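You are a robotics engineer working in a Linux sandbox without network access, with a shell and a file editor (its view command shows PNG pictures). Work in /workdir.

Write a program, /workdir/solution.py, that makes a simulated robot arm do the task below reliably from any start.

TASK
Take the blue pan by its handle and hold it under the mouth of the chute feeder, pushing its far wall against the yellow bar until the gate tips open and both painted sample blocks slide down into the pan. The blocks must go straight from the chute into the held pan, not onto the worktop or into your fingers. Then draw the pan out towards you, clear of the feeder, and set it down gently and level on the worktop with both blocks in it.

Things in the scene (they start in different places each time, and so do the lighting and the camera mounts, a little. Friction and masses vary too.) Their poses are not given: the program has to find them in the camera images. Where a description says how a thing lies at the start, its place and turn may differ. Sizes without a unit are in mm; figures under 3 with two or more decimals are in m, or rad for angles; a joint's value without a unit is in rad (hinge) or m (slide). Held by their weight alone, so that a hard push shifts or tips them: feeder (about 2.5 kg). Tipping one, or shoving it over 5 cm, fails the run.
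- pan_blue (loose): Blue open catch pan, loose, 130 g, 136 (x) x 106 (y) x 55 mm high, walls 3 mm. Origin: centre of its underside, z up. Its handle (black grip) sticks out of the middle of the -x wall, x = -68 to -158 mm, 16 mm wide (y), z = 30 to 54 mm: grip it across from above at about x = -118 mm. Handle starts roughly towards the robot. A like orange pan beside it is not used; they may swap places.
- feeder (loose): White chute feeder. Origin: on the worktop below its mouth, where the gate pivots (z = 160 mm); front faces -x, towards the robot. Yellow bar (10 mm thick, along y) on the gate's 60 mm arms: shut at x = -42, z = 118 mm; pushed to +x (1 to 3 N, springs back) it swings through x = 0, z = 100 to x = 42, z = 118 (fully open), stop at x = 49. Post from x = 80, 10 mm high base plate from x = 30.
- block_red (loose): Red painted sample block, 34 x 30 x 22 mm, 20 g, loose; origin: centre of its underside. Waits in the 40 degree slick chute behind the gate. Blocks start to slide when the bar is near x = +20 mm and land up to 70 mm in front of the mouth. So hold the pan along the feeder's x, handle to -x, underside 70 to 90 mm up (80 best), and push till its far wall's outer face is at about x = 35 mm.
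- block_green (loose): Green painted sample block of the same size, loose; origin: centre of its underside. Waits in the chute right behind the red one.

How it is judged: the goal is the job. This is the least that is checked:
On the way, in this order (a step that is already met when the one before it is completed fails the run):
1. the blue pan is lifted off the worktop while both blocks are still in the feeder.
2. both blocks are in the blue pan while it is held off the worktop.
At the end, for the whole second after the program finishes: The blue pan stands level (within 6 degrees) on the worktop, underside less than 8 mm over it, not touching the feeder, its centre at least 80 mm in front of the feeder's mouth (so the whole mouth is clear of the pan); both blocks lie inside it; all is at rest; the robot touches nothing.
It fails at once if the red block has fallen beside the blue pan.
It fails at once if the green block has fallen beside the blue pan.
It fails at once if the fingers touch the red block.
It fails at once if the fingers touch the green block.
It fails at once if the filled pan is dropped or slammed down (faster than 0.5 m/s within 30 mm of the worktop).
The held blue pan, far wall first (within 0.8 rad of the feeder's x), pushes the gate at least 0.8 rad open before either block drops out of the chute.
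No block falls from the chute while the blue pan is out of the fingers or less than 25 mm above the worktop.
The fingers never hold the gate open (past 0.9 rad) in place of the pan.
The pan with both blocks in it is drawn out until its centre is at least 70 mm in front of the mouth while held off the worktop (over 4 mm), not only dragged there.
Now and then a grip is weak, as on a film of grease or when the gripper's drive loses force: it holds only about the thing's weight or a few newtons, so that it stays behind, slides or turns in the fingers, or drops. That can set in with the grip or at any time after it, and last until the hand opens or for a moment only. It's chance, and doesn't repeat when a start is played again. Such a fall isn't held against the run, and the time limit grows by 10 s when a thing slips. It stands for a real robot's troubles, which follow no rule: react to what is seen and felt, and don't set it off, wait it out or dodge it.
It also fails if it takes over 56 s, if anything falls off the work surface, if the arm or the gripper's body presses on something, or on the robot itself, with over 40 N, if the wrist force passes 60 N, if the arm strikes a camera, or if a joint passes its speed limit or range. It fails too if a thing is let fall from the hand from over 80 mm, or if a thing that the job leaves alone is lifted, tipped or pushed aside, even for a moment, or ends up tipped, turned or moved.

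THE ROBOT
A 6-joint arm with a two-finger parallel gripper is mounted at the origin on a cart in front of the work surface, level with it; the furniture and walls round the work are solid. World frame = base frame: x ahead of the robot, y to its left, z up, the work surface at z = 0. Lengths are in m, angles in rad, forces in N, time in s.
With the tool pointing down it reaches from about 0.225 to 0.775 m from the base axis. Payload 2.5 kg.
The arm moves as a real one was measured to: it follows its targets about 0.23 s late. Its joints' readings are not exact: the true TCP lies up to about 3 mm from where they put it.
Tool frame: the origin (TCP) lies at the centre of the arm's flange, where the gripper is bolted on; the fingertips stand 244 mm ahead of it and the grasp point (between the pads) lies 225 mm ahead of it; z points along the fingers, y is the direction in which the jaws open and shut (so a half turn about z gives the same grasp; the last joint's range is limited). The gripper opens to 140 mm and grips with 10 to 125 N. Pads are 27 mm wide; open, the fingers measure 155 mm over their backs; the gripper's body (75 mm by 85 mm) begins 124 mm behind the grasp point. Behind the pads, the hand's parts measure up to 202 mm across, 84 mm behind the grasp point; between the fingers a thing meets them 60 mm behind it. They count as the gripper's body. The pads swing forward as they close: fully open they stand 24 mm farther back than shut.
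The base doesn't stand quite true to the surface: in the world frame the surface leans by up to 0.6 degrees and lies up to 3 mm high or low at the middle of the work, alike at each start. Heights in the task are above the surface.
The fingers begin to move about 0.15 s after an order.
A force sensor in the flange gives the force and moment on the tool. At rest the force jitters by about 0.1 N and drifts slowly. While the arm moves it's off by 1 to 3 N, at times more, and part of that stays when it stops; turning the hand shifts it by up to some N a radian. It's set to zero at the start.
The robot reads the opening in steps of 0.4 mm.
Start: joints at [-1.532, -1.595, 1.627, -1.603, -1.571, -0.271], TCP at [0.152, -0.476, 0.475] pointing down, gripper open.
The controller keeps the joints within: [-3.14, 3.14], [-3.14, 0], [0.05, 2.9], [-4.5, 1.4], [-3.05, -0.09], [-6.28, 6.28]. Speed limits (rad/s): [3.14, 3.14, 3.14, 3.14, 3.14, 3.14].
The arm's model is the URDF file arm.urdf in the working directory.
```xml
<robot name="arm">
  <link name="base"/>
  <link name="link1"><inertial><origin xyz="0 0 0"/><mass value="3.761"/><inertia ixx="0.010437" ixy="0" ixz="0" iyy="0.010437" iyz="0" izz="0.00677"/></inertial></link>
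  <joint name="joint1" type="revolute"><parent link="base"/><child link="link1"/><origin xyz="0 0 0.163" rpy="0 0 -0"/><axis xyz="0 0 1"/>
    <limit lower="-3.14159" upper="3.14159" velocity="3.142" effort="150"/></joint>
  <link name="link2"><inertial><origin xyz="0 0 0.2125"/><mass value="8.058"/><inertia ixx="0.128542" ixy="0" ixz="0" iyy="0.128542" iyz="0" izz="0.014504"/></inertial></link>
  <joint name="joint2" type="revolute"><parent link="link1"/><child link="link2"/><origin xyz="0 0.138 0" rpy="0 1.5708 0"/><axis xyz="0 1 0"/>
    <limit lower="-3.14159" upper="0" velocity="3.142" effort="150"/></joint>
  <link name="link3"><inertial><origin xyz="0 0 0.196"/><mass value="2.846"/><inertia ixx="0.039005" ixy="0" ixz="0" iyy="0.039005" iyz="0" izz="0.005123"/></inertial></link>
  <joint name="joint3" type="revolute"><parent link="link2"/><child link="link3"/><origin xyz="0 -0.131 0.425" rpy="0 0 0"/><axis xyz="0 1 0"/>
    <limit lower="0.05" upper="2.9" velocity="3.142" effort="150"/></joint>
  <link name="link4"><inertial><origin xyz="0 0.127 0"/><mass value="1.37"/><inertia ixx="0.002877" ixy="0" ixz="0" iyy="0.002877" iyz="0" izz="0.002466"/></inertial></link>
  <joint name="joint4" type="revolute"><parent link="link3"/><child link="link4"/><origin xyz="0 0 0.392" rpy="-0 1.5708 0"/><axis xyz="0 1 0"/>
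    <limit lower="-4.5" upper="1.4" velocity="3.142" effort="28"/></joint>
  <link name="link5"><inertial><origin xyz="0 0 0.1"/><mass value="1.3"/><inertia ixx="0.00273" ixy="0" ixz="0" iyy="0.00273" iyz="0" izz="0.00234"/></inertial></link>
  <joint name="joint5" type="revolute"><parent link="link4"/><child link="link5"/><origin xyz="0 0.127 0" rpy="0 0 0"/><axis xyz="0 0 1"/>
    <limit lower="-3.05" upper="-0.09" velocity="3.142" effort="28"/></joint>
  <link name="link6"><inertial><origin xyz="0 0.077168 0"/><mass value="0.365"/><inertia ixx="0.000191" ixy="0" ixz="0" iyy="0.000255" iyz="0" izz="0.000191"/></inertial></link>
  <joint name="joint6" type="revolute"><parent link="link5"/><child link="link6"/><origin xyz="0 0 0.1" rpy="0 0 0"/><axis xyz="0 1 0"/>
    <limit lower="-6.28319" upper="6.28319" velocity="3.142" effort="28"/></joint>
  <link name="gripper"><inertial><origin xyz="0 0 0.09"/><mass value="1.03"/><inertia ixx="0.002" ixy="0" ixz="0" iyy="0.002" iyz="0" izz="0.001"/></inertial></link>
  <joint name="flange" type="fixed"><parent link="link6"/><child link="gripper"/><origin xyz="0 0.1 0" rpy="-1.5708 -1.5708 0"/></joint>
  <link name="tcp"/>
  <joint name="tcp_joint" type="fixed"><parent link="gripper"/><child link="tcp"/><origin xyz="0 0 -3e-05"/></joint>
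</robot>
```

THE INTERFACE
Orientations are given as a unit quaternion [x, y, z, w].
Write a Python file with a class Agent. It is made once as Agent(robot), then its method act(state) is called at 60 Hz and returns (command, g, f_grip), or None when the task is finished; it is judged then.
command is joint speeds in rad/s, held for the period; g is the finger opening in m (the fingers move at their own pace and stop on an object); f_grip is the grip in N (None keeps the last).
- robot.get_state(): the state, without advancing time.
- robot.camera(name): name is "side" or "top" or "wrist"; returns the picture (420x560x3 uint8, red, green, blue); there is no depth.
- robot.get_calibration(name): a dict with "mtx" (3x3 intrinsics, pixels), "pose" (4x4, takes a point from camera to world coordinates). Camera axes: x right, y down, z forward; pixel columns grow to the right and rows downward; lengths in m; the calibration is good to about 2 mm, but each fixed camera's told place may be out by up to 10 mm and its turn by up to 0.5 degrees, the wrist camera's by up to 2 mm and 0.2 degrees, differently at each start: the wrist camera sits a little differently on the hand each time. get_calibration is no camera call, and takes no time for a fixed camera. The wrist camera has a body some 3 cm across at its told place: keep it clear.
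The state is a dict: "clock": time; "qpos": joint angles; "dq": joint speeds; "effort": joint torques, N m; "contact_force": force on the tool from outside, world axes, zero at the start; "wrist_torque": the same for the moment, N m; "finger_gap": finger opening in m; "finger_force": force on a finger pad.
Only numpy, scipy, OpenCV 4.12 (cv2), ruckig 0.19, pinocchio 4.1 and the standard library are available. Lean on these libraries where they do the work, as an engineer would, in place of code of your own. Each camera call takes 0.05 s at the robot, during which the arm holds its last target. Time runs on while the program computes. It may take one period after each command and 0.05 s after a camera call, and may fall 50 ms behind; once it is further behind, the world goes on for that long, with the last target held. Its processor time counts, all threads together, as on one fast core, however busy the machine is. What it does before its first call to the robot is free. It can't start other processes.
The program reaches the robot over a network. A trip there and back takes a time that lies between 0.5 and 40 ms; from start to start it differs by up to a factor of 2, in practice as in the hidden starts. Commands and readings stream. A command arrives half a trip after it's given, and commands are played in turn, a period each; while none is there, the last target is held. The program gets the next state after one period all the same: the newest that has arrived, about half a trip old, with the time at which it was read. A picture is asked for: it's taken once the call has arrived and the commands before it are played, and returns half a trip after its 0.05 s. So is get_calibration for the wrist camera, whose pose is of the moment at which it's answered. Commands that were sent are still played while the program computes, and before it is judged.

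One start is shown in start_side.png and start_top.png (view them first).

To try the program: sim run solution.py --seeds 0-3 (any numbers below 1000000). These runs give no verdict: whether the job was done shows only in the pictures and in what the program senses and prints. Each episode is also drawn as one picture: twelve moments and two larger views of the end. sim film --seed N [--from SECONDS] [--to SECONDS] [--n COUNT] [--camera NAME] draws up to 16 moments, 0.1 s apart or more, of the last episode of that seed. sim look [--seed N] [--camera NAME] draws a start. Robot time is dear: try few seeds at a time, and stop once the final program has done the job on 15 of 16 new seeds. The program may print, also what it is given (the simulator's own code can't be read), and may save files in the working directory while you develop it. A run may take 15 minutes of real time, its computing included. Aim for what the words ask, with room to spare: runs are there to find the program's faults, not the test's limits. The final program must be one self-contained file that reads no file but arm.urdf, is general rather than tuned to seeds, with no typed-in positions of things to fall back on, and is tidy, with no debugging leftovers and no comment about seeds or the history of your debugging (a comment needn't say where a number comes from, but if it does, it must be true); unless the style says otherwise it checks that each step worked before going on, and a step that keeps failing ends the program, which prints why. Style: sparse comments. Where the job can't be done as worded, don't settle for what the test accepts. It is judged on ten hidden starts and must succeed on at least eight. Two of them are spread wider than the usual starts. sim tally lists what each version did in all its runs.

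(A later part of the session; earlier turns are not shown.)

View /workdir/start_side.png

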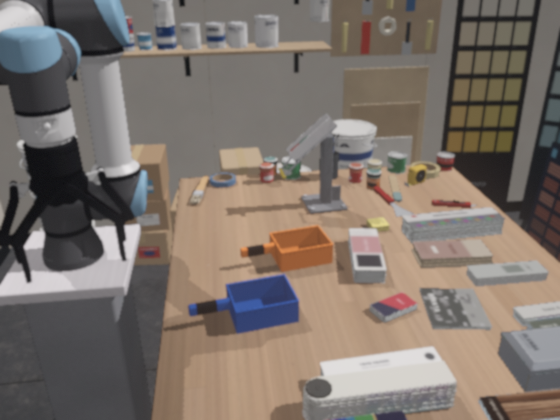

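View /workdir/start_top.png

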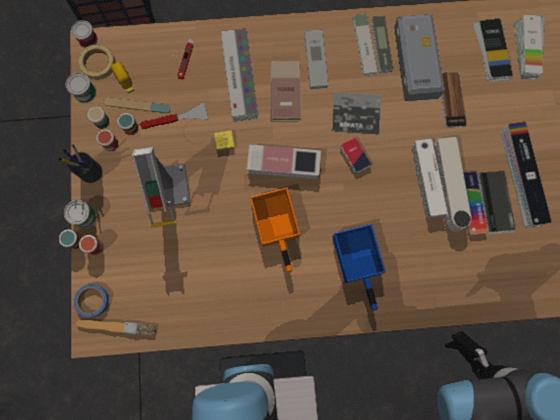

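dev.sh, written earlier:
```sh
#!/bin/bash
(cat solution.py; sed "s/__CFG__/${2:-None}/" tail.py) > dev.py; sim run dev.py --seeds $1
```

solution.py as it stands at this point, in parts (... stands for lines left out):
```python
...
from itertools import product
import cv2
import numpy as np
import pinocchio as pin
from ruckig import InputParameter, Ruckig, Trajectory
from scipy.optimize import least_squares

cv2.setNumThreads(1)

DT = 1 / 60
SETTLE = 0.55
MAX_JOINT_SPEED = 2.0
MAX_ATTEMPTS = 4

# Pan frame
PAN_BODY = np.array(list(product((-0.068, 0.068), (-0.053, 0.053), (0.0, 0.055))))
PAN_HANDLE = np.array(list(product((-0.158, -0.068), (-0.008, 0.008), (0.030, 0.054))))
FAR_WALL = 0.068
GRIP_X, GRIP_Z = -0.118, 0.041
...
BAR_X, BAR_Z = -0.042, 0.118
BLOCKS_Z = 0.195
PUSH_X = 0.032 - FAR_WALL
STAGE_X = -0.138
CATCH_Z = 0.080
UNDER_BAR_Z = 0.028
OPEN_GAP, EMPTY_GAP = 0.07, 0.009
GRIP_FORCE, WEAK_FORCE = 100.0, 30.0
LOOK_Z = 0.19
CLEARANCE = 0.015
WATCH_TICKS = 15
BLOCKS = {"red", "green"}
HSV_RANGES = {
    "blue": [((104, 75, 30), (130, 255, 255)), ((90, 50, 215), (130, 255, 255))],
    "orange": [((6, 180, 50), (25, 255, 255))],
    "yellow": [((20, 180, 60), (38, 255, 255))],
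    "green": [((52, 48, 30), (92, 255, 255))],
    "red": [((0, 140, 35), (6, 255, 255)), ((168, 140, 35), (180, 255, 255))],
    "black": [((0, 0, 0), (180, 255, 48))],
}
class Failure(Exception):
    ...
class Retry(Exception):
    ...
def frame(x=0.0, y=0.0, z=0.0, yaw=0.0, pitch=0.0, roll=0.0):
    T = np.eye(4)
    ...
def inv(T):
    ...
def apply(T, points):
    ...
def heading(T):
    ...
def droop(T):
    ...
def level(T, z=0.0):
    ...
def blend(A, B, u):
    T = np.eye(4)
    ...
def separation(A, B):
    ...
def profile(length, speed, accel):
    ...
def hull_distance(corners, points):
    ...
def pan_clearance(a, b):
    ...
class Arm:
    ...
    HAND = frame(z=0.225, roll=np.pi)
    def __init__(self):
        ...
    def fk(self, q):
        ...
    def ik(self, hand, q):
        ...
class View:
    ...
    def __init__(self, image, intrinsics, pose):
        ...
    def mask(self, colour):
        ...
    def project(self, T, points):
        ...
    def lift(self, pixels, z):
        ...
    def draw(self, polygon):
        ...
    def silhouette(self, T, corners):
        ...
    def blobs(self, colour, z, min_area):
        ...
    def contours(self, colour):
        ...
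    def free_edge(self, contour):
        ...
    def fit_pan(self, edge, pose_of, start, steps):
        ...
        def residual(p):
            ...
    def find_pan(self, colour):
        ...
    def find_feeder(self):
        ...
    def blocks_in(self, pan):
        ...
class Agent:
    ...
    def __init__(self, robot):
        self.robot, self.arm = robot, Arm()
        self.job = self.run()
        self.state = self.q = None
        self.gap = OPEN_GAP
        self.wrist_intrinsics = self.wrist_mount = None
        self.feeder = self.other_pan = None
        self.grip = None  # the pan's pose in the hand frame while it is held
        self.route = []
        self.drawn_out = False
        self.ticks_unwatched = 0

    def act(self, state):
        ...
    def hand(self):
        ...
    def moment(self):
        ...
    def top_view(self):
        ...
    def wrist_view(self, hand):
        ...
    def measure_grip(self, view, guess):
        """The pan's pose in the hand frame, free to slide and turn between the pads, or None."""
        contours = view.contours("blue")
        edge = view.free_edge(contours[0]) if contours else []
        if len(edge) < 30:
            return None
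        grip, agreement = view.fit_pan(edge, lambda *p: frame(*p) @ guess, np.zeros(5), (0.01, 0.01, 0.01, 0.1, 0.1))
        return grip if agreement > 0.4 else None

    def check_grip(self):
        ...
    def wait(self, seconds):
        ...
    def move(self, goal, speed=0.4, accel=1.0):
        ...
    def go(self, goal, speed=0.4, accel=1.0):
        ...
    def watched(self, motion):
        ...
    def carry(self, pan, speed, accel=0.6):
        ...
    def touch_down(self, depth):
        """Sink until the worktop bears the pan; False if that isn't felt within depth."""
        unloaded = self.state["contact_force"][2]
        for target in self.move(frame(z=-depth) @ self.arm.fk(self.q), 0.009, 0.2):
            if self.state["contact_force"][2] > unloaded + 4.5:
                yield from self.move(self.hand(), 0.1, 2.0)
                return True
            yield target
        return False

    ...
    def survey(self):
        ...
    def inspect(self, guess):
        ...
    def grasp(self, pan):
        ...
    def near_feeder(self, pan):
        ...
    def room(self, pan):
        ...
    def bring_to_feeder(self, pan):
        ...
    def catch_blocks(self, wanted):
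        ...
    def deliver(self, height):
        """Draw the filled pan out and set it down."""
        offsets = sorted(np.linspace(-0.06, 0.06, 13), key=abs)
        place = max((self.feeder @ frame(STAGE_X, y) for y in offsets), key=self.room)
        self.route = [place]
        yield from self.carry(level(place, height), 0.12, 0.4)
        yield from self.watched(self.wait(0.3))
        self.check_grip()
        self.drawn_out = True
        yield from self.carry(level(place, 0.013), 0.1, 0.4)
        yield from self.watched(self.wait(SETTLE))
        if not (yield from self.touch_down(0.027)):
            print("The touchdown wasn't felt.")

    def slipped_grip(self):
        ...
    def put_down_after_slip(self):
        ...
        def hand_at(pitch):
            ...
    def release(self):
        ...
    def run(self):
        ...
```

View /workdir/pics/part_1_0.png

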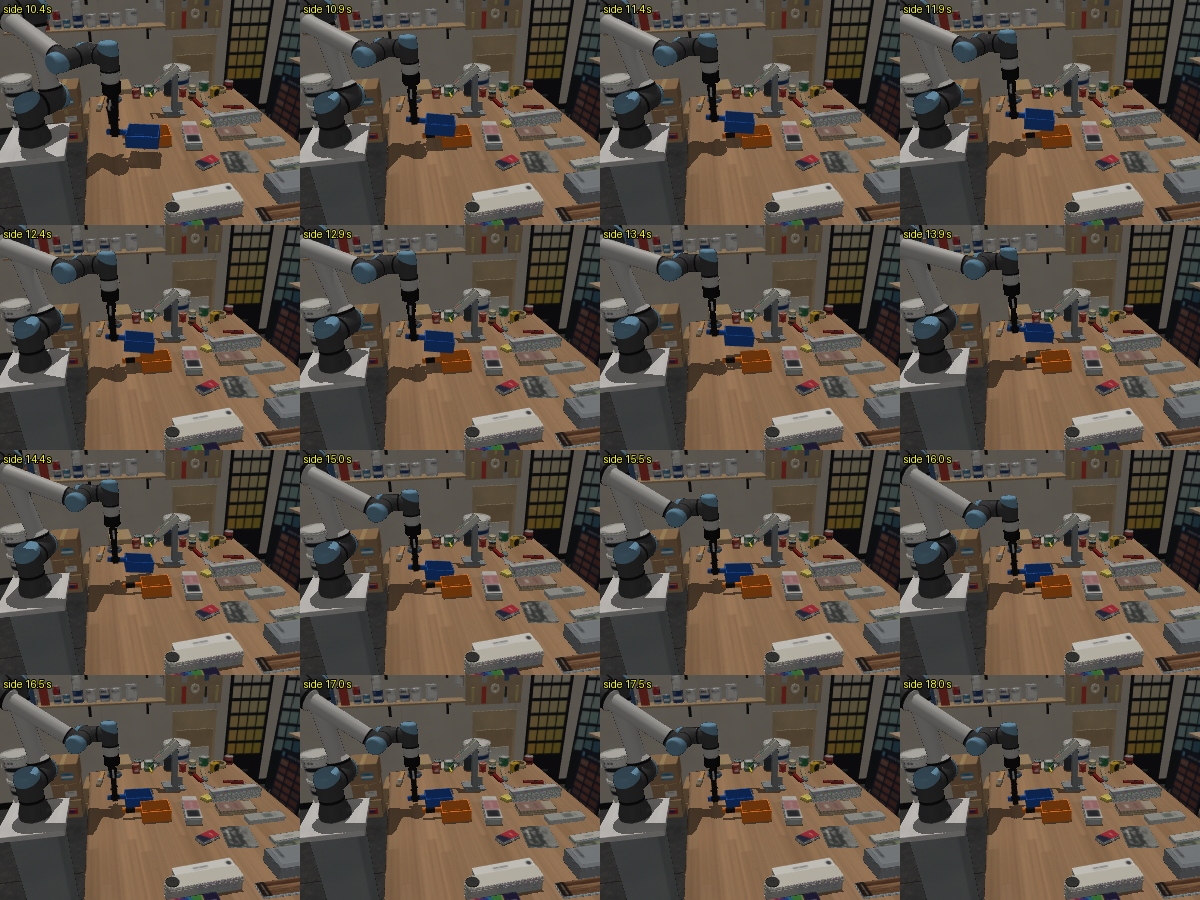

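```bash
cd /workdir; python - <<'E'
s=open('solution.py').read()
def rep(a,b):
    global s
    assert s.count(a)==1,(s.count(a),a); s=s.replace(a,b)
rep("self.q), 0.009, 0.2)","self.q), 0.006, 0.2)")
rep("level(place, 0.013)","level(place, 0.011)");rep("touch_down(0.027)","touch_down(0.023)")
rep("MAX_JOINT_SPEED = 2.0","MAX_JOINT_SPEED = 2.4")
rep('''        grip, agreement = view.fit_pan(edge, lambda *p: frame(*p) @ guess, np.zeros(5), (0.01, 0.01, 0.01, 0.1, 0.1))
''','''        steps = (0.01, 0.01, 0.01, 0.1, 0.1)
        grip, agreement = view.fit_pan(edge, lambda *p: frame(*p) @ guess, np.zeros(5), steps)
''')
rep('''        self.state = self.q = None
''','''        self.state = self.q = None
''')
open('solution.py','w').write(s)
E
sed -n '140,460p' solution.py; awk 'length>115' solution.py; sim run solution.py --seeds 100-105
```

```text
            if np.linalg.norm(error) < 1e-5:
                if np.all((q > self.model.lowerPositionLimit) & (q < self.model.upperPositionLimit)):
                    return q
                break
            J = pin.computeFrameJacobian(self.model, self.data, q, self.tcp)
            q = q + np.linalg.solve(J.T @ J + 1e-6 * np.eye(6), J.T @ error)
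        raise Failure(f"the hand can't reach {hand[:3, 3].round(3)}")


class View:
    """A picture and the camera that took it."""

    def __init__(self, image, intrinsics, pose):
        self.hsv = cv2.cvtColor(image, cv2.COLOR_RGB2HSV)
        self.tinted = cv2.inRange(cv2.absdiff(image[..., 2], image[..., 0]), 22, 255)
        self.K, self.pose = np.asarray(intrinsics), np.asarray(pose)
        self.to_camera = inv(self.pose)

    def mask(self, colour):
        mask = np.bitwise_or.reduce([cv2.inRange(self.hsv, *r) for r in HSV_RANGES[colour]])
        return mask & self.tinted if colour == "blue" else mask

    def project(self, T, points):
        p = apply(self.to_camera @ T, points) @ self.K.T
        return p[:, :2] / np.maximum(p[:, 2:], 1e-3)

    def lift(self, pixels, z):
        """World x, y of pixels that show things at height z."""
        rays = np.c_[pixels, np.ones(len(pixels))] @ (self.pose[:3, :3] @ inv(self.K)).T
        return self.pose[:2, 3] + rays[:, :2] * (z - self.pose[2, 3]) / rays[:, 2:]

    def draw(self, polygon):
        canvas = np.zeros(self.hsv.shape[:2], np.uint8)
        return cv2.fillPoly(canvas, [np.round(polygon).astype(np.int32)], 1) > 0

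    def silhouette(self, T, corners):
        return self.draw(cv2.convexHull(self.project(T, corners).astype(np.float32)))

    def blobs(self, colour, z, min_area):
        """World x, y of the pixels of each blob larger than min_area (m^2) at height z."""
        count, labels, stats, _ = cv2.connectedComponentsWithStats(self.mask(colour))
        pixel_area = ((self.pose[2, 3] - z) / self.K[0, 0]) ** 2
        found = []
        for i in range(1, count):
            u, v, w, h, area = stats[i]
            if area * pixel_area > min_area:
                found.append(self.lift(np.argwhere(labels[v:v + h, u:u + w] == i)[:, ::-1] + (u, v), z))
        return found

    def contours(self, colour):
        found, _ = cv2.findContours(self.mask(colour), cv2.RETR_EXTERNAL, cv2.CHAIN_APPROX_NONE)
        return sorted((c[:, 0] for c in found if cv2.contourArea(c) > 500), key=cv2.contourArea)[::-1]

    def free_edge(self, contour):
        """Contour points that lie neither on the picture's border nor against the black fingers."""
        black = cv2.medianBlur(self.mask("black") & ~self.mask("blue"), 5)
        hidden = cv2.dilate(black, np.ones((7, 7), np.uint8))
        hidden[[0, -1], :] = hidden[:, [0, -1]] = 255
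        edge = contour[hidden[contour[:, 1], contour[:, 0]] == 0]
        return edge[::len(edge) // 150 + 1].astype(float)

    def fit_pan(self, edge, pose_of, start, steps):
        """Fit the parameters of pose_of to an outline; also give the share of points on the model."""
        def residual(p):
            T = pose_of(*p)
            return 0.4 + np.minimum(hull_distance(self.project(T, PAN_BODY), edge),
                                    hull_distance(self.project(T, PAN_HANDLE), edge))

        for scale in (8.0, 1.5):
            fit = least_squares(residual, start, loss="cauchy", f_scale=scale, x_scale=steps,
                                xtol=1e-4, ftol=1e-3, max_nfev=20)
            start = fit.x
        return pose_of(*start), np.mean(np.abs(fit.fun) < 2.5)

    def find_pan(self, colour):
        """Pose of a pan that stands on the worktop, or None."""
        best, best_score = None, 0.7
        coloured = self.mask(colour) > 0
        for contour in self.contours(colour)[:4]:
            edge = self.free_edge(contour)
            centre, size, angle = cv2.minAreaRect(self.lift(contour, 0.05).astype(np.float32))
            in_reach = centre[0] > 0.15 and np.hypot(*centre) < 0.9
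            if len(edge) < 30 or not in_reach or not 0.07 < min(size) <= max(size) < 0.26:
                continue
            blob = self.draw(contour)
            for yaw in np.radians(angle + np.arange(0, 360, 90)):
                pan, _ = self.fit_pan(edge, lambda x, y, a: frame(x, y, 0, a), (*centre, yaw), (0.01, 0.01, 0.1))
                body, handle = self.silhouette(pan, PAN_BODY), self.silhouette(pan, PAN_HANDLE)
                score = (np.sum(body & blob) + 2 * np.sum(handle & ~body & coloured)) / np.sum(body | blob)
                if score > best_score:
                    best, best_score = pan, score
        return best

    def find_feeder(self):
        """Pose of the feeder, from a yellow bar with the red and the green block behind it, or None."""
        reds, greens = ([b.mean(axis=0) for b in self.blobs(c, BLOCKS_Z, 2e-4)] for c in ("red", "green"))
        best, best_error = None, 0.035
        for bar, red in product(self.blobs("yellow", BAR_Z, 2e-4), reds):
            centre = bar.mean(axis=0)
            if np.linalg.norm(red - centre) > 0.1:
                continue
            spread, axes = np.linalg.eigh(np.cov(bar.T))
            width, length = np.sqrt(12 * np.abs(spread))
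            if width > 0.016 or not 0.045 < length < 0.09:
                continue
            ahead = axes[:, 0] * np.sign(axes[:, 0] @ (red - centre))
            error = np.linalg.norm(red - centre - 0.043 * ahead)
            error += min([0.02] + [np.linalg.norm(green - red - 0.03 * ahead) for green in greens])
            if error < best_error:
                best, best_error = frame(*(centre - BAR_X * ahead), 0, np.arctan2(ahead[1], ahead[0])), error
        return best

    def blocks_in(self, pan):
        """Picture position of each block that is seen inside the pan's rim, by colour."""
        inside, seen = self.silhouette(pan, PAN_BODY[1::2]), {}
        for colour in BLOCKS:
            _, _, stats, centres = cv2.connectedComponentsWithStats(self.mask(colour))
            largest = 60
            for area, (u, v) in zip(stats[1:, cv2.CC_STAT_AREA], centres[1:]):
                if area > largest and inside[int(v), int(u)]:
                    largest, seen[colour] = area, np.array([u, v])
        return seen


class Agent:
    """The job is a generator of joint targets, one for each control tick."""

    def __init__(self, robot):
        self.robot, self.arm = robot, Arm()
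        self.job = self.run()
        self.state = self.q = None
        self.gap = OPEN_GAP
        self.wrist_intrinsics = self.wrist_mount = None
        self.feeder = self.other_pan = None
        self.grip = None  # the pan's pose in the hand frame while it is held
        self.route = []
        self.drawn_out = False
        self.ticks_unwatched = 0

    def act(self, state):
        self.state = state
        if self.q is None:
            self.q = np.array(state["qpos"])
        try:
            target = next(self.job)
        except StopIteration:
            return None
        except Failure as failure:
            print(f"Stopped: {failure}")
            return None
        speeds = (target - self.q) / DT
        speeds /= max(1.0, np.abs(speeds).max() / MAX_JOINT_SPEED)
        self.q = self.q + speeds * DT
        return speeds, self.gap, GRIP_FORCE

    # Sensing

    def hand(self):
        return self.arm.fk(self.state["qpos"])

    def moment(self):
        """Moment about the jaws' axis; it grows as the pan is pressed down or back."""
        return self.hand()[:3, 1] @ self.state["wrist_torque"]

    def top_view(self):
        calibration = self.robot.get_calibration("top")
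        return View(self.robot.camera("top"), calibration["mtx"], calibration["pose"])

    def wrist_view(self, hand):
        return View(self.robot.camera("wrist"), self.wrist_intrinsics, hand @ self.wrist_mount)

    def measure_grip(self, view, guess):
        """The pan's pose in the hand frame, free to slide and turn between the pads, or None."""
        contours = view.contours("blue")
        edge = view.free_edge(contours[0]) if contours else []
        if len(edge) < 30:
            return None
        steps = (0.01, 0.01, 0.01, 0.1, 0.1)
        grip, agreement = view.fit_pan(edge, lambda *p: frame(*p) @ guess, np.zeros(5), steps)
        return grip if agreement > 0.4 else None

    def check_grip(self):
        view = self.wrist_view(np.eye(4))
        self.ticks_unwatched = 0
        grip = self.measure_grip(view, self.grip)
        if grip is None or np.abs(apply(grip, PAN_BODY) - apply(self.grip, PAN_BODY)).max() > 0.012:
            raise Retry("the pan slipped in the fingers")
        return view

    # Motion

    def wait(self, seconds):
        for _ in range(round(seconds / DT)):
            yield self.q

    def move(self, goal, speed=0.4, accel=1.0):
        start = self.arm.fk(self.q)
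        for u in profile(separation(start, goal), speed, accel):
            yield self.arm.ik(blend(start, goal, u), self.q)

    def go(self, goal, speed=0.4, accel=1.0):
        yield from self.move(goal, speed, accel)
        yield from self.wait(SETTLE)
        if separation(self.hand(), goal) > 0.005:
            raise Failure("the arm is held back from its target")

    def watched(self, motion):
        for target in motion:
            self.ticks_unwatched += 1
            if self.state["finger_gap"] < EMPTY_GAP:
                raise Retry("the pan left the fingers")
            if self.state["finger_force"] < WEAK_FORCE:
                raise Retry("the grip went weak")
            if self.ticks_unwatched >= WATCH_TICKS:
                self.check_grip()
            yield target

    def carry(self, pan, speed, accel=0.6):
        yield from self.watched(self.move(pan @ frame(-self.grip[0, 3], 0, GRIP_Z), speed, accel))

    def touch_down(self, depth):
        """Sink until the worktop bears the pan; False if that isn't felt within depth."""
        unloaded = self.state["contact_force"][2]
        for target in self.move(frame(z=-depth) @ self.arm.fk(self.q), 0.006, 0.2):
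            if self.state["contact_force"][2] > unloaded + 4.5:
                yield from self.move(self.hand(), 0.1, 2.0)
                return True
            yield target
        return False

    # Steps

    def survey(self):
        """Find the feeder and both pans; give the blue pan's rough pose."""
        calibration = self.robot.get_calibration("wrist")
        self.wrist_intrinsics, self.wrist_mount = calibration["mtx"], inv(self.hand()) @ calibration["pose"]
        for _ in range(3):
            top = self.top_view()
            rough, pan = top.find_feeder(), top.find_pan("blue")
            if rough is not None and pan is not None:
                break
        else:
            raise Failure(f"the top camera doesn't show the {'feeder' if rough is None else 'blue pan'}")
        other = top.find_pan("orange")
        for x, z in ((-0.10, 0.24), (-0.12, 0.28), (-0.09, 0.26)):
            yield from self.go(rough @ frame(x, 0, z), 0.5, 1.2)
            self.feeder = self.wrist_view(self.hand()).find_feeder()
            if self.feeder is not None:
                break
        else:
            raise Failure("the wrist camera doesn't show the feeder's bar and blocks")
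        top_error = frame(*(apply(self.feeder, (BAR_X, 0, 0)) - apply(rough, (BAR_X, 0, 0))))
        self.other_pan = None if other is None else top_error @ other
        return top_error @ pan

    def inspect(self, guess):
        """Look at the standing pan from above; give its pose and the blocks in it."""
        for height in (LOOK_Z, LOOK_Z, LOOK_Z + 0.1, LOOK_Z):
            yield from self.go(guess @ frame(-0.085, 0, height))
            view = self.wrist_view(self.hand())
            pan = view.find_pan("blue")
            if pan is None:
                pan = self.top_view().find_pan("blue")
            elif separation(pan, guess) < 0.04:
                return pan, set(view.blocks_in(pan))
            guess = guess if pan is None else pan
        raise Failure("the blue pan isn't seen standing upright on the worktop")

    def grasp(self, pan):
        yield from self.move(pan @ frame(GRIP_X, 0, 0.10))
        yield from self.go(pan @ frame(GRIP_X, 0, GRIP_Z), 0.2)
        self.gap = 0.0
        for _ in range(round(2.0 / DT)):
            if self.state["finger_force"] > 0.5 * GRIP_FORCE:
                break
            yield self.q
        yield from self.wait(0.2)
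        if not EMPTY_GAP < self.state["finger_gap"] < 0.025:
            raise Retry("the fingers didn't close on the handle")
        self.grip = self.measure_grip(self.wrist_view(np.eye(4)), frame(-GRIP_X, 0, -GRIP_Z))
        if self.grip is None:
            raise Retry("the pan isn't where it should be in the fingers")
        self.route = [pan]
        yield from self.carry(level(pan, UNDER_BAR_Z), 0.1)
        yield from self.watched(self.wait(0.3))
        self.check_grip()

    def near_feeder(self, pan):
        x, y, _ = apply(inv(self.feeder) @ pan, PAN_BODY).T
        return x.max() > BAR_X - 0.015 and y.min() < 0.07 and y.max() > -0.07

    def room(self, pan):
        """Gap to the other pan, counted up to CLEARANCE."""
        return CLEARANCE if self.other_pan is None else min(pan_clearance(self.other_pan, pan), CLEARANCE)

    def bring_to_feeder(self, pan):
        """Carry the pan to the front of the bar, going round the bar and never up into it."""
        side = np.clip((inv(self.feeder) @ pan)[1, 3], -0.15, 0.15)
        corner, stage = self.feeder @ frame(STAGE_X, side), self.feeder @ frame(STAGE_X)
        self.route = [blend(a, b, u) for a, b in ((pan, corner), (corner, stage)) for u in np.linspace(0, 1, 20)]
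        if self.near_feeder(pan):
            yield from self.carry(level(corner, UNDER_BAR_Z), 0.15)
            pan = corner
        yield from self.carry(level(pan, CATCH_Z), 0.2)
        yield from self.watched(self.wait(0.15))
        yield from self.carry(level(corner, CATCH_Z), 0.3)
        yield from self.carry(level(stage, CATCH_Z), 0.25)
        yield from self.watched(self.wait(SETTLE))

    def catch_blocks(self, wanted):
        """Push the gate open and hold it until the wanted blocks lie still in the pan."""
        self.drawn_out = False
        unloaded = self.moment()
        for x in (PUSH_X, PUSH_X + 0.006):
            for target in self.carry(self.feeder @ frame(x, 0, CATCH_Z), 0.09, 0.4):
                if abs(self.moment() - unloaded) > 2.3:  # the gate is at its stop
                    yield from self.move(self.hand(), 0.2, 3.0)
                    break
                yield target
            before = {}
            for _ in range(9):
seed 100: ran (26.73 s, 0.07 s of it while the program computed)
  peaks (forces smoothed over 0.04 s; joint_speed as a share of its limit): {'wrist_N': 11.59, 'joint_speed': 0.45}
  printed:
    Done: both blocks lie in the pan, 138 mm in front of the mouth.
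seed 101: ran (25.46 s, 0.06 s of it while the program computed)
  peaks (forces smoothed over 0.04 s; joint_speed as a share of its limit): {'wrist_N': 8.63, 'joint_speed': 0.4}
  printed:
    Done: both blocks lie in the pan, 138 mm in front of the mouth.
seed 102: ran (33.27 s, 0.1 s of it while the program computed)
  peaks (forces smoothed over 0.04 s; joint_speed as a share of its limit): {'wrist_N': 4.39, 'joint_speed': 0.43}
  printed:
    At 7.3 s the grip went weak.
    Done: both blocks lie in the pan, 139 mm in front of the mouth.
seed 103: ran (23.61 s, 0.06 s of it while the program computed)
  peaks (forces smoothed over 0.04 s; joint_speed as a share of its limit): {'wrist_N': 9.56, 'joint_speed': 0.42}
  printed:
    Done: both blocks lie in the pan, 138 mm in front of the mouth.
seed 104: ran (26.05 s, 0.08 s of it while the program computed)
  peaks (forces smoothed over 0.04 s; joint_speed as a share of its limit): {'wrist_N': 11.26, 'joint_speed': 0.45}
  printed:
    Done: both blocks lie in the pan, 137 mm in front of the mouth.
seed 105: ran (34.22 s, 0.05 s of it while the program computed)
  peaks (forces smoothed over 0.04 s; joint_speed as a share of its limit): {'wrist_N': 9.82, 'joint_speed': 0.43}
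  printed:
    At 7.4 s the grip went weak.
    Done: both blocks lie in the pan, 138 mm in front of the mouth.
seed 100 drawn, picture: /workdir/pics/film_27_100.png
seed 101 drawn, picture: /workdir/pics/film_27_101.png
seed 102 drawn, picture: /workdir/pics/film_27_102.png
seed 103 drawn, picture: /workdir/pics/film_27_103.png
seed 104 drawn, picture: /workdir/pics/film_27_104.png
seed 105 drawn, picture: /workdir/pics/film_27_105.png
6 run
```

```bash
cd /workdir; sim run solution.py --seeds 106-115 | grep -v drawn; ls pics | grep -E '_1[01][0-9].png'; python - <<'E'
import cv2,glob,numpy as np
fs=sorted(glob.glob('pics/film_*_1[01][0-9].png'),key=lambda f:f[-7:])
ims=[cv2.putText(cv2.resize(cv2.imread(f)[675:],(800,300)),f[-7:-4],(10,290),0,1,(255,255,255),2) for f in fs]
for k in (0,1): cv2.imwrite(f'd/e{k}.png',np.vstack([np.hstack(ims[8*k+i:8*k+i+2]) for i in range(0,8,2)]))
E
```

View /workdir/d/e0.png

View /workdir/d/e1.png

```text
seed 106: ran (26.37 s, 0.05 s of it while the program computed)
  peaks (forces smoothed over 0.04 s; joint_speed as a share of its limit): {'wrist_N': 10.08, 'joint_speed': 0.41}
  printed:
    Done: both blocks lie in the pan, 138 mm in front of the mouth.
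seed 107: ran (24.99 s, 0.07 s of it while the program computed)
  peaks (forces smoothed over 0.04 s; joint_speed as a share of its limit): {'wrist_N': 8.14, 'joint_speed': 0.38}
  printed:
    Done: both blocks lie in the pan, 138 mm in front of the mouth.
seed 108: ran (25.17 s, 0.07 s of it while the program computed)
  peaks (forces smoothed over 0.04 s; joint_speed as a share of its limit): {'wrist_N': 8.0, 'joint_speed': 0.4}
  printed:
    Done: both blocks lie in the pan, 138 mm in front of the mouth.
seed 109: ran (25.59 s, 0.07 s of it while the program computed)
  peaks (forces smoothed over 0.04 s; joint_speed as a share of its limit): {'wrist_N': 8.64, 'joint_speed': 0.41}
  printed:
    Done: both blocks lie in the pan, 138 mm in front of the mouth.
seed 110: ran (25.42 s)
  peaks (forces smoothed over 0.04 s; joint_speed as a share of its limit): {'wrist_N': 9.21, 'joint_speed': 0.41}
  printed:
    Done: both blocks lie in the pan, 137 mm in front of the mouth.
seed 111: ran (24.06 s)
  peaks (forces smoothed over 0.04 s; joint_speed as a share of its limit): {'wrist_N': 10.76, 'joint_speed': 0.4}
  printed:
    Done: both blocks lie in the pan, 138 mm in front of the mouth.
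seed 112: ran (26.11 s, 0.05 s of it while the program computed)
  peaks (forces smoothed over 0.04 s; joint_speed as a share of its limit): {'wrist_N': 10.72, 'joint_speed': 0.41}
  printed:
    Done: both blocks lie in the pan, 138 mm in front of the mouth.
seed 113: ran (36.6 s, 0.07 s of it while the program computed)
  peaks (forces smoothed over 0.04 s; joint_speed as a share of its limit): {'wrist_N': 10.5, 'joint_speed': 0.4}
  printed:
    At 10.6 s the pan slipped in the fingers.
    Done: both blocks lie in the pan, 138 mm in front of the mouth.
seed 114: ran (25.28 s, 0.06 s of it while the program computed)
  peaks (forces smoothed over 0.04 s; joint_speed as a share of its limit): {'wrist_N': 9.51, 'joint_speed': 0.38}
  printed:
    Done: both blocks lie in the pan, 137 mm in front of the mouth.
seed 115: ran (27.58 s, 0.07 s of it while the program computed)
  peaks (forces smoothed over 0.04 s; joint_speed as a share of its limit): {'wrist_N': 8.38, 'joint_speed': 0.48}
  printed:
    Done: both blocks lie in the pan, 138 mm in front of the mouth.
10 run
film_27_100.png
film_27_101.png
film_27_102.png
film_27_103.png
film_27_104.png
film_27_105.png
film_37_106.png
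film_37_107.png
film_37_108.png
film_37_109.png
film_37_110.png
film_37_111.png
film_37_112.png
film_37_113.png
film_37_114.png
film_37_115.png
```

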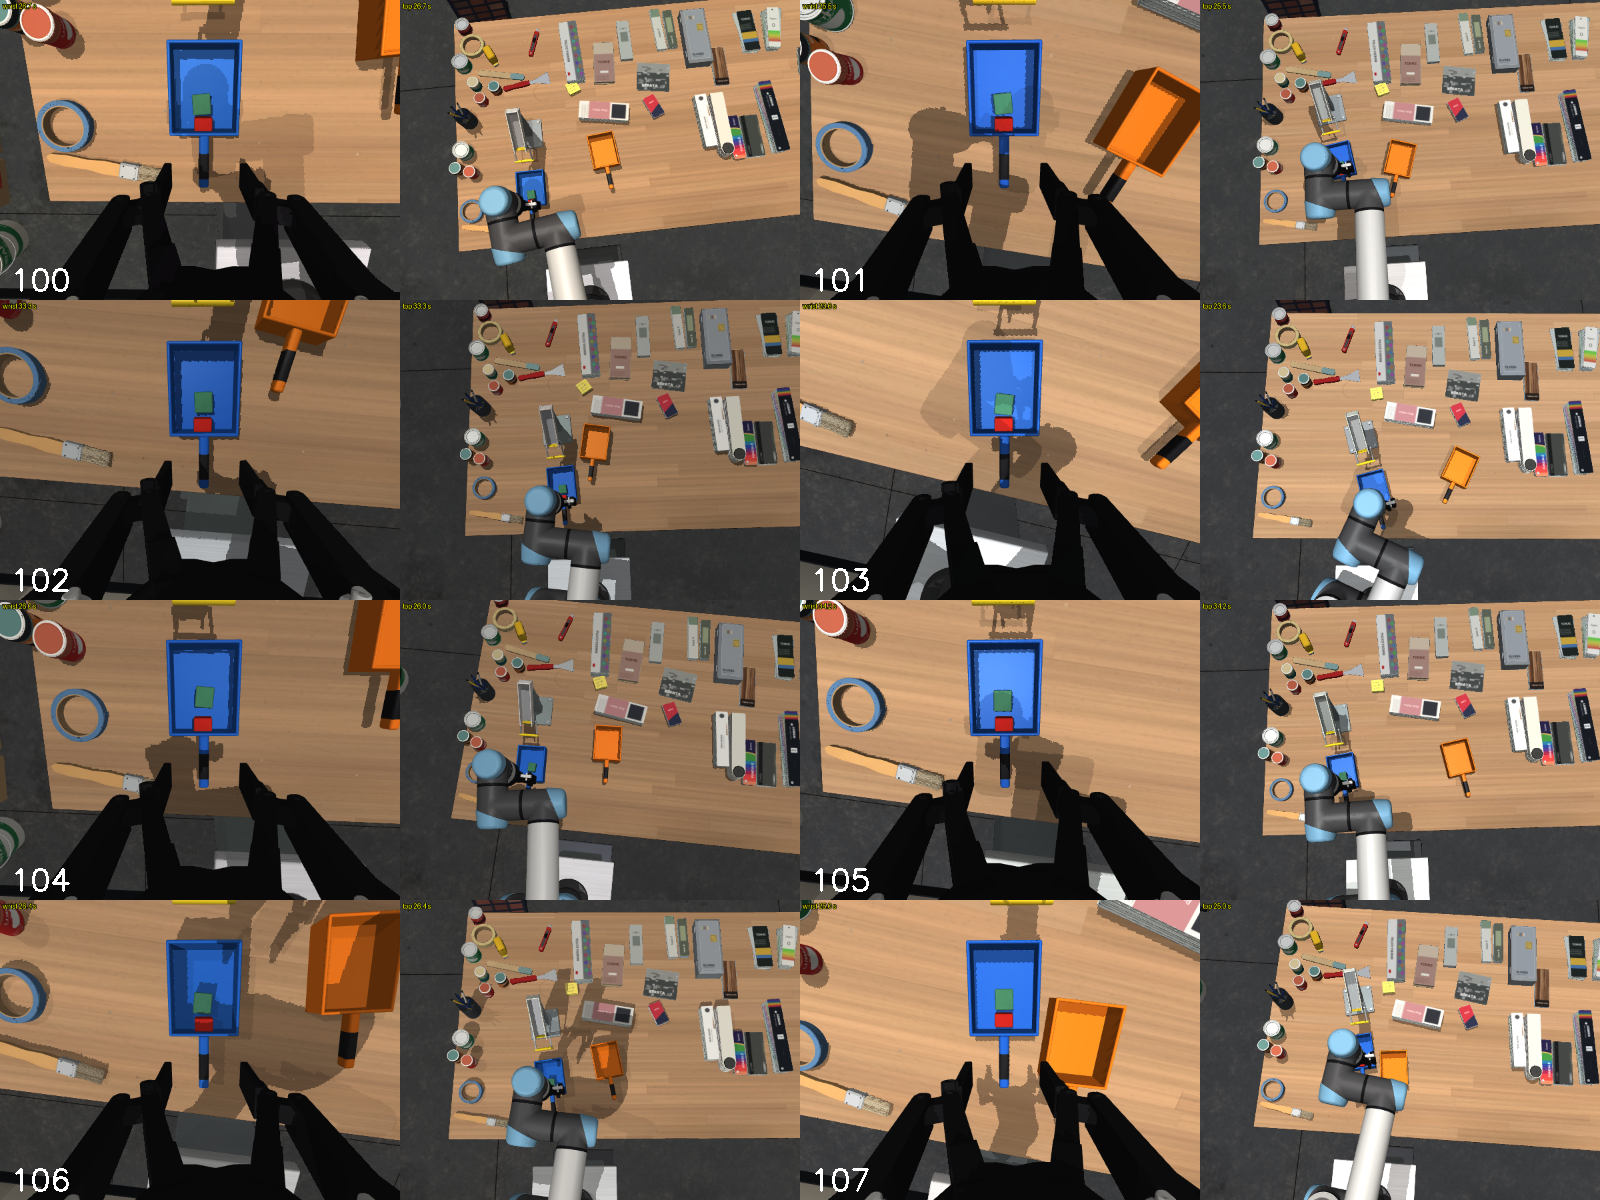

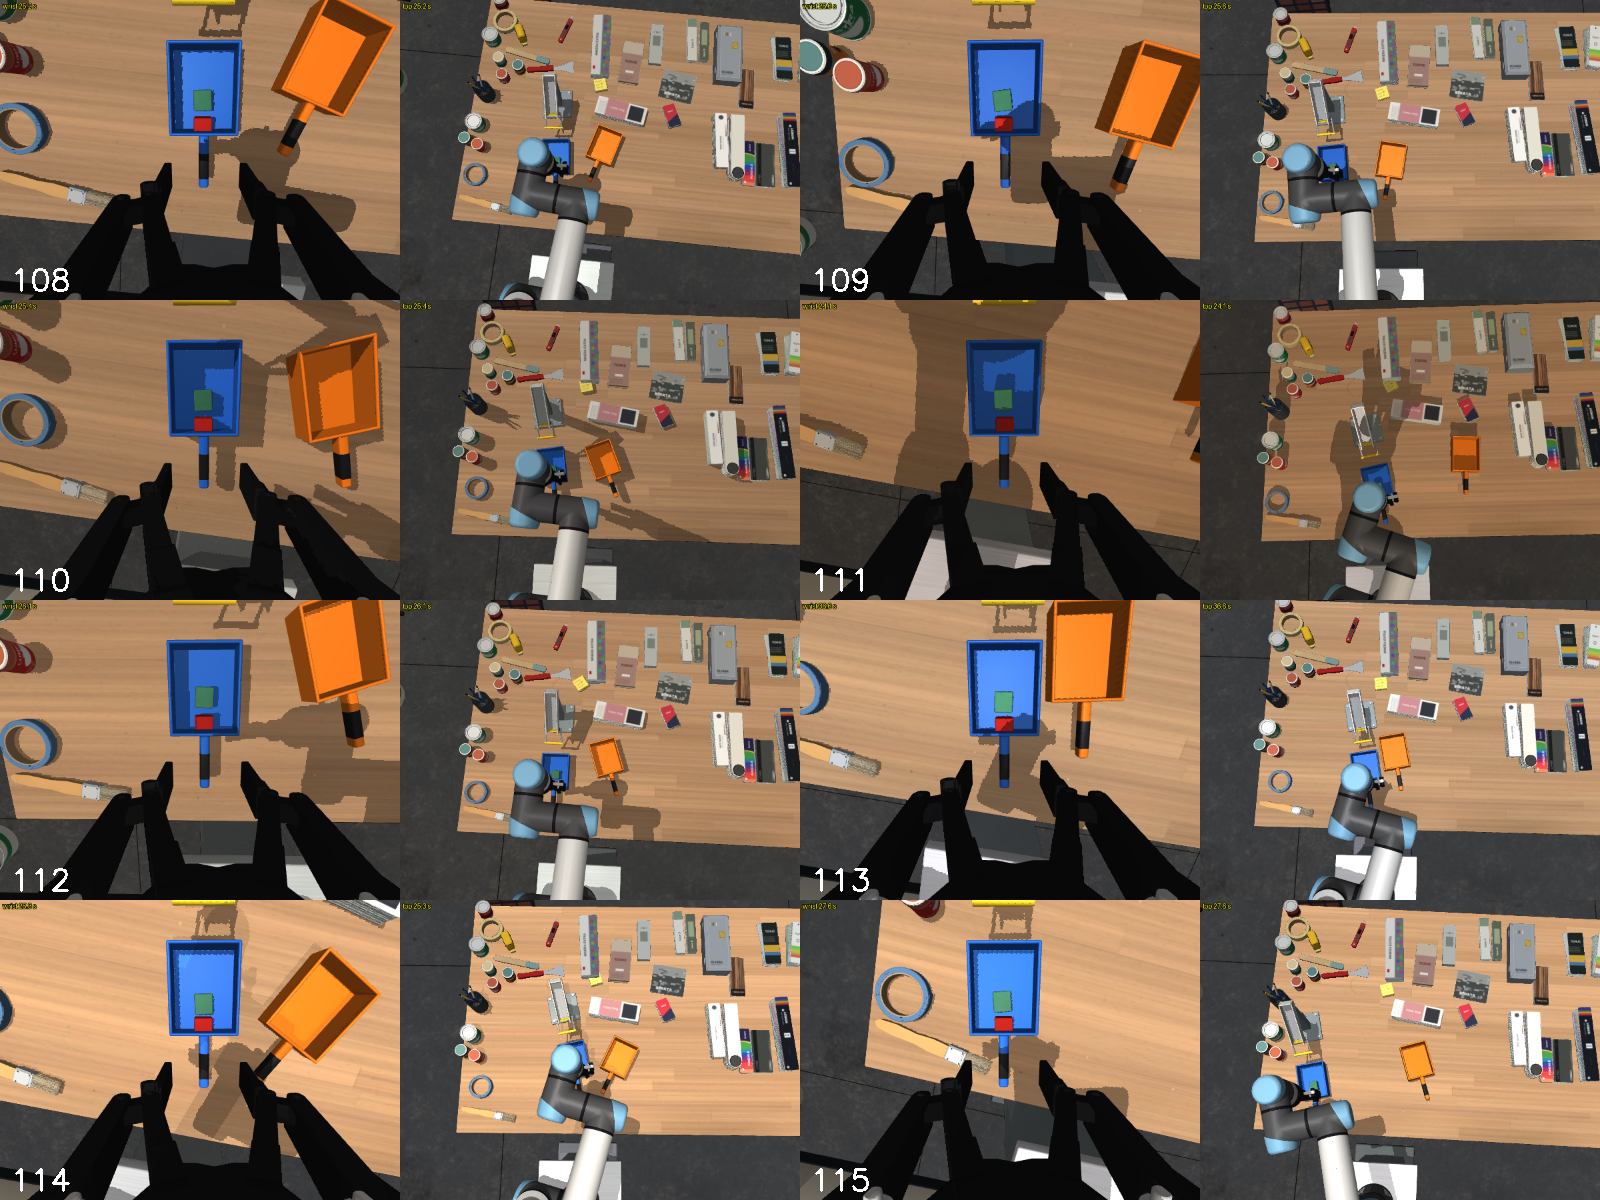

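```bash
cd /workdir; sim film --seed 113 --from 9.6 --to 17 --n 16 --camera side; for s in 113 107 115; do sim film --seed $s --from 0 --to 40 --n 4 --camera top; done; sim tally
```

```text
picture: /workdir/pics/part_2_113.png
picture: /workdir/pics/part_3_113.png
picture: /workdir/pics/part_4_107.png
picture: /workdir/pics/part_5_115.png
version 1, probe0.py: 12 runs, on seeds 0-11; peak wrist force 0 N, highest fall 0 mm, largest shift of a thing to be left alone 0 mm
version 2, probe1.py: 2 runs, on seeds 0-1; peak wrist force 2 N, highest fall 0 mm, largest shift of a thing to be left alone 0 mm
version 3, dev.py: 2 runs, on seeds 0-1; peak wrist force 22 N, highest fall 38 mm, largest shift of a thing to be left alone 0 mm
version 4, dev.py: 1 runs, on seeds 2; peak wrist force 23 N, highest fall 39 mm, largest shift of a thing to be left alone 0 mm
version 5, dev.py: 1 runs, on seeds 3; peak wrist force 12 N, highest fall 75 mm, largest shift of a thing to be left alone 0 mm
version 6, dev.py: 1 runs, on seeds 4; peak wrist force 14 N, highest fall 44 mm, largest shift of a thing to be left alone 0 mm
version 7, dev.py: 1 runs, on seeds 5; peak wrist force 14 N, highest fall 53 mm, largest shift of a thing to be left alone 0 mm
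version 8, dev.py: 1 runs, on seeds 0; peak wrist force 31 N, highest fall 42 mm, largest shift of a thing to be left alone 0 mm
version 9, solution.py as it stands: 16 runs, on seeds 100-115; peak wrist force 12 N, highest fall 44 mm, largest shift of a thing to be left alone 0 mm
```

View /workdir/pics/part_2_113.png

```bash
cd /workdir; sed -n '1,60p;460,560p' solution.py; rm -rf dev.py dev.sh tail.py m.py m2.py m3.py an.py base.py probe0.py probe1.py d __pycache__; ls
```

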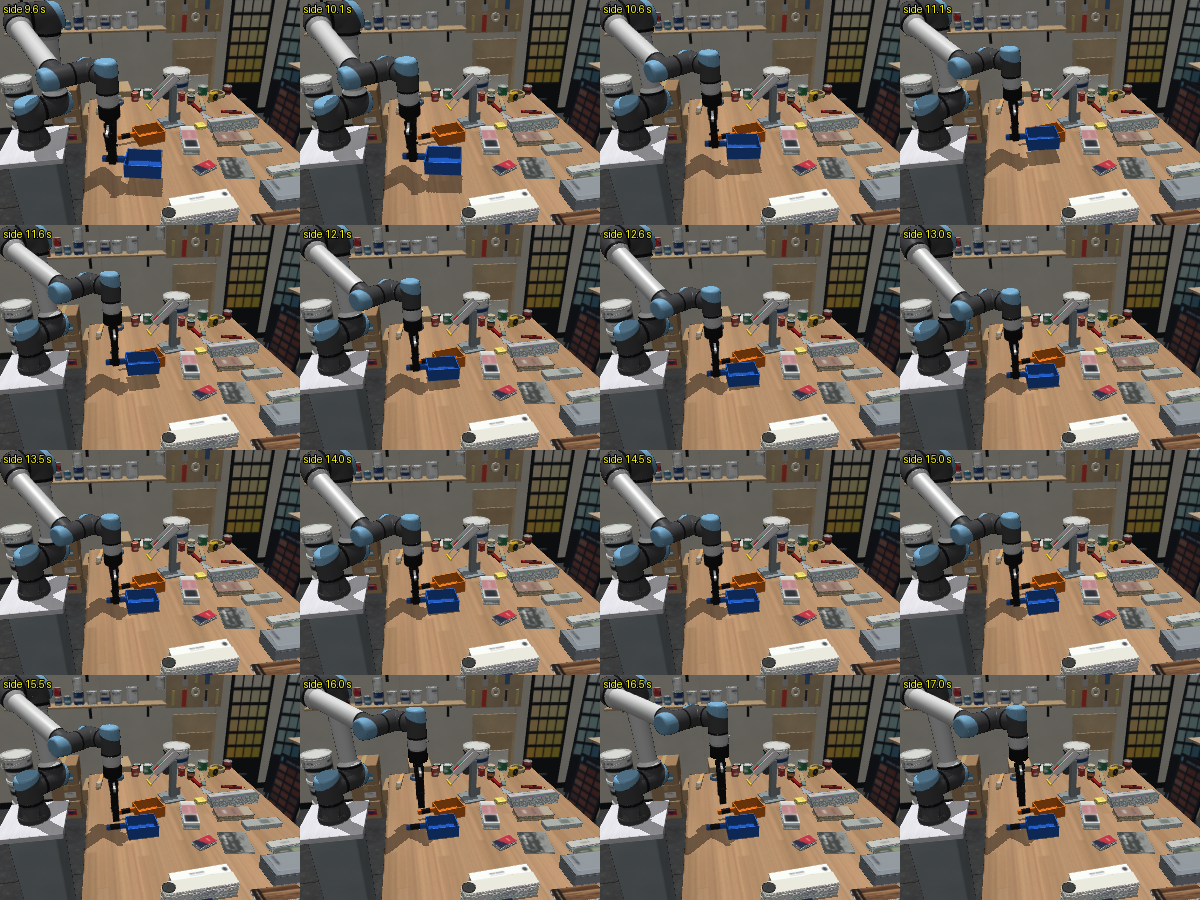

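```text
"""Catch the feeder's two blocks in the blue pan and set the pan down in front of it."""
from itertools import product

import cv2
import numpy as np
import pinocchio as pin
from ruckig import InputParameter, Ruckig, Trajectory
from scipy.optimize import least_squares

cv2.setNumThreads(1)

DT = 1 / 60
SETTLE = 0.55
MAX_JOINT_SPEED = 2.4
MAX_ATTEMPTS = 4

# Pan frame
PAN_BODY = np.array(list(product((-0.068, 0.068), (-0.053, 0.053), (0.0, 0.055))))
PAN_HANDLE = np.array(list(product((-0.158, -0.068), (-0.008, 0.008), (0.030, 0.054))))
FAR_WALL = 0.068
GRIP_X, GRIP_Z = -0.118, 0.041

# Feeder frame
BAR_X, BAR_Z = -0.042, 0.118
BLOCKS_Z = 0.195
PUSH_X = 0.032 - FAR_WALL
STAGE_X = -0.138
CATCH_Z = 0.080
UNDER_BAR_Z = 0.028

OPEN_GAP, EMPTY_GAP = 0.07, 0.009
GRIP_FORCE, WEAK_FORCE = 100.0, 30.0
LOOK_Z = 0.19
CLEARANCE = 0.015
WATCH_TICKS = 15

BLOCKS = {"red", "green"}
HSV_RANGES = {
    "blue": [((104, 75, 30), (130, 255, 255)), ((90, 50, 215), (130, 255, 255))],
    "orange": [((6, 180, 50), (25, 255, 255))],
    "yellow": [((20, 180, 60), (38, 255, 255))],
    "green": [((52, 48, 30), (92, 255, 255))],
    "red": [((0, 140, 35), (6, 255, 255)), ((168, 140, 35), (180, 255, 255))],
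    "black": [((0, 0, 0), (180, 255, 48))],
}


class Failure(Exception):
    """The job can't go on."""


class Retry(Exception):
    """The pan has to be put down and taken again."""


def frame(x=0.0, y=0.0, z=0.0, yaw=0.0, pitch=0.0, roll=0.0):
    T = np.eye(4)
    T[:3, :3] = pin.rpy.rpyToMatrix(float(roll), float(pitch), float(yaw))
    T[:3, 3] = x, y, z
    return T
            for _ in range(9):
                yield from self.watched(self.wait(0.15))
                seen = self.check_grip().blocks_in(self.grip)
                if all(c in seen and c in before and np.abs(seen[c] - before[c]).max() < 3 for c in wanted):
                    return
                before = seen
        yield from self.carry(self.feeder @ frame(STAGE_X, 0, CATCH_Z), 0.12)
        raise Retry("not both blocks came to rest in the pan")

    def deliver(self, height):
        """Draw the filled pan out and set it down."""
        offsets = sorted(np.linspace(-0.06, 0.06, 13), key=abs)
        place = max((self.feeder @ frame(STAGE_X, y) for y in offsets), key=self.room)
        self.route = [place]
        yield from self.carry(level(place, height), 0.12, 0.4)
        yield from self.watched(self.wait(0.3))
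        self.check_grip()
        self.drawn_out = True
        yield from self.carry(level(place, 0.011), 0.1, 0.4)
        yield from self.watched(self.wait(SETTLE))
        if not (yield from self.touch_down(0.023)):
            print("The touchdown wasn't felt.")

    def slipped_grip(self):
        """The pan's pose in the hand after a slip, or None if it has left the fingers."""
        if self.state["finger_gap"] < EMPTY_GAP:
            return None
        reach = np.hypot(FAR_WALL - GRIP_X, GRIP_Z)
        resting = np.arcsin(min(self.hand()[2, 3] / reach, 1.0)) - np.arcsin(GRIP_Z / reach)
        guesses = [frame(pitch=share * resting) @ self.grip for share in (1.0, 0.5, 0.0)]
        view = self.wrist_view(np.eye(4))
        grips = (self.measure_grip(view, guess) for guess in guesses)
        return next((g for g in grips if g is not None and abs(inv(g)[2, 3] - GRIP_Z) < 0.04), guesses[0])

    def put_down_after_slip(self):
        """Stand the pan's far edge on a free spot and lower the handle round that edge."""
        edge = frame(FAR_WALL)
        for _ in range(5):
            yield from self.wait(SETTLE)
            grip = self.slipped_grip()
            if grip is None:
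                return
            hand = self.hand()
            here = level(hand @ grip @ edge) @ inv(edge)
            lowest = apply(hand @ grip, PAN_BODY)[:, 2].min()
            if self.room(here) > 0 or lowest > 0.07 or hand[2, 3] > 0.27:
                break
            yield from self.move(frame(z=0.085 - lowest) @ hand, 0.15, 0.6)  # up, off the other pan
        if self.near_feeder(here):  # stay off the base plate
            here = here @ frame(min(0.012 - apply(inv(self.feeder) @ here, PAN_BODY)[:, 0].max(), 0.0))
        spot = max([here] + sorted(self.route, key=lambda p: separation(p, here)), key=self.room)

        def hand_at(pitch):
            pose = spot @ edge @ frame(pitch=pitch) @ inv(edge) @ inv(grip)
            return level(pose, max(pose[2, 3], 0.03) + 0.007)

        pitch = max(droop(grip), 0.0)
        yield from self.move(level(hand_at(pitch), self.hand()[2, 3]), 0.15, 0.4)
        yield from self.move(hand_at(pitch), 0.1, 0.4)
        for u in profile(0.19 * pitch, 0.1, 0.4):
            yield self.arm.ik(hand_at((1 - u) * pitch), self.q)
        yield from self.wait(SETTLE)
        yield from self.touch_down(0.014)

    def release(self):
        """Let go and rise; give the place where the pan should be."""
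        self.gap, self.grip = OPEN_GAP, None
        yield from self.wait(0.3)
        for _ in range(round(2.0 / DT)):
            if self.state["finger_gap"] > 0.7 * OPEN_GAP:
                break
            yield self.q
        else:
            raise Failure("the fingers don't open")
        hand = self.arm.fk(self.q)
        yield from self.move(level(hand, max(hand[2, 3], 0.11)), 0.2)
        return level(hand) @ frame(-GRIP_X)

    def run(self):
        guess = yield from self.survey()
        pan, blocks = yield from self.inspect(guess)
        for _ in range(MAX_ATTEMPTS):
            try:
                yield from self.grasp(pan)
                if blocks != BLOCKS:
                    yield from self.bring_to_feeder(pan)
                    yield from self.catch_blocks(BLOCKS - blocks)
                yield from self.deliver(UNDER_BAR_Z if blocks == BLOCKS else CATCH_Z)
                trouble = "the pan didn't end up clear of the feeder with both blocks in it"
            except Retry as retry:
                trouble = str(retry)
                print(f"At {self.state['clock']:.1f} s {trouble}.")
                if self.grip is not None:
                    yield from self.put_down_after_slip()
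            guess = yield from self.release()
            pan, blocks = yield from self.inspect(guess)
            distance = -(inv(self.feeder) @ pan)[0, 3]
            if self.drawn_out and blocks == BLOCKS and distance > 0.10:
                print(f"Done: both blocks lie in the pan, {1000 * distance:.0f} mm in front of the mouth.")
                return
        raise Failure(f"{MAX_ATTEMPTS} attempts failed; in the last, {trouble}")
arm.urdf
pics
solution.py
start_side.png
start_top.png
```

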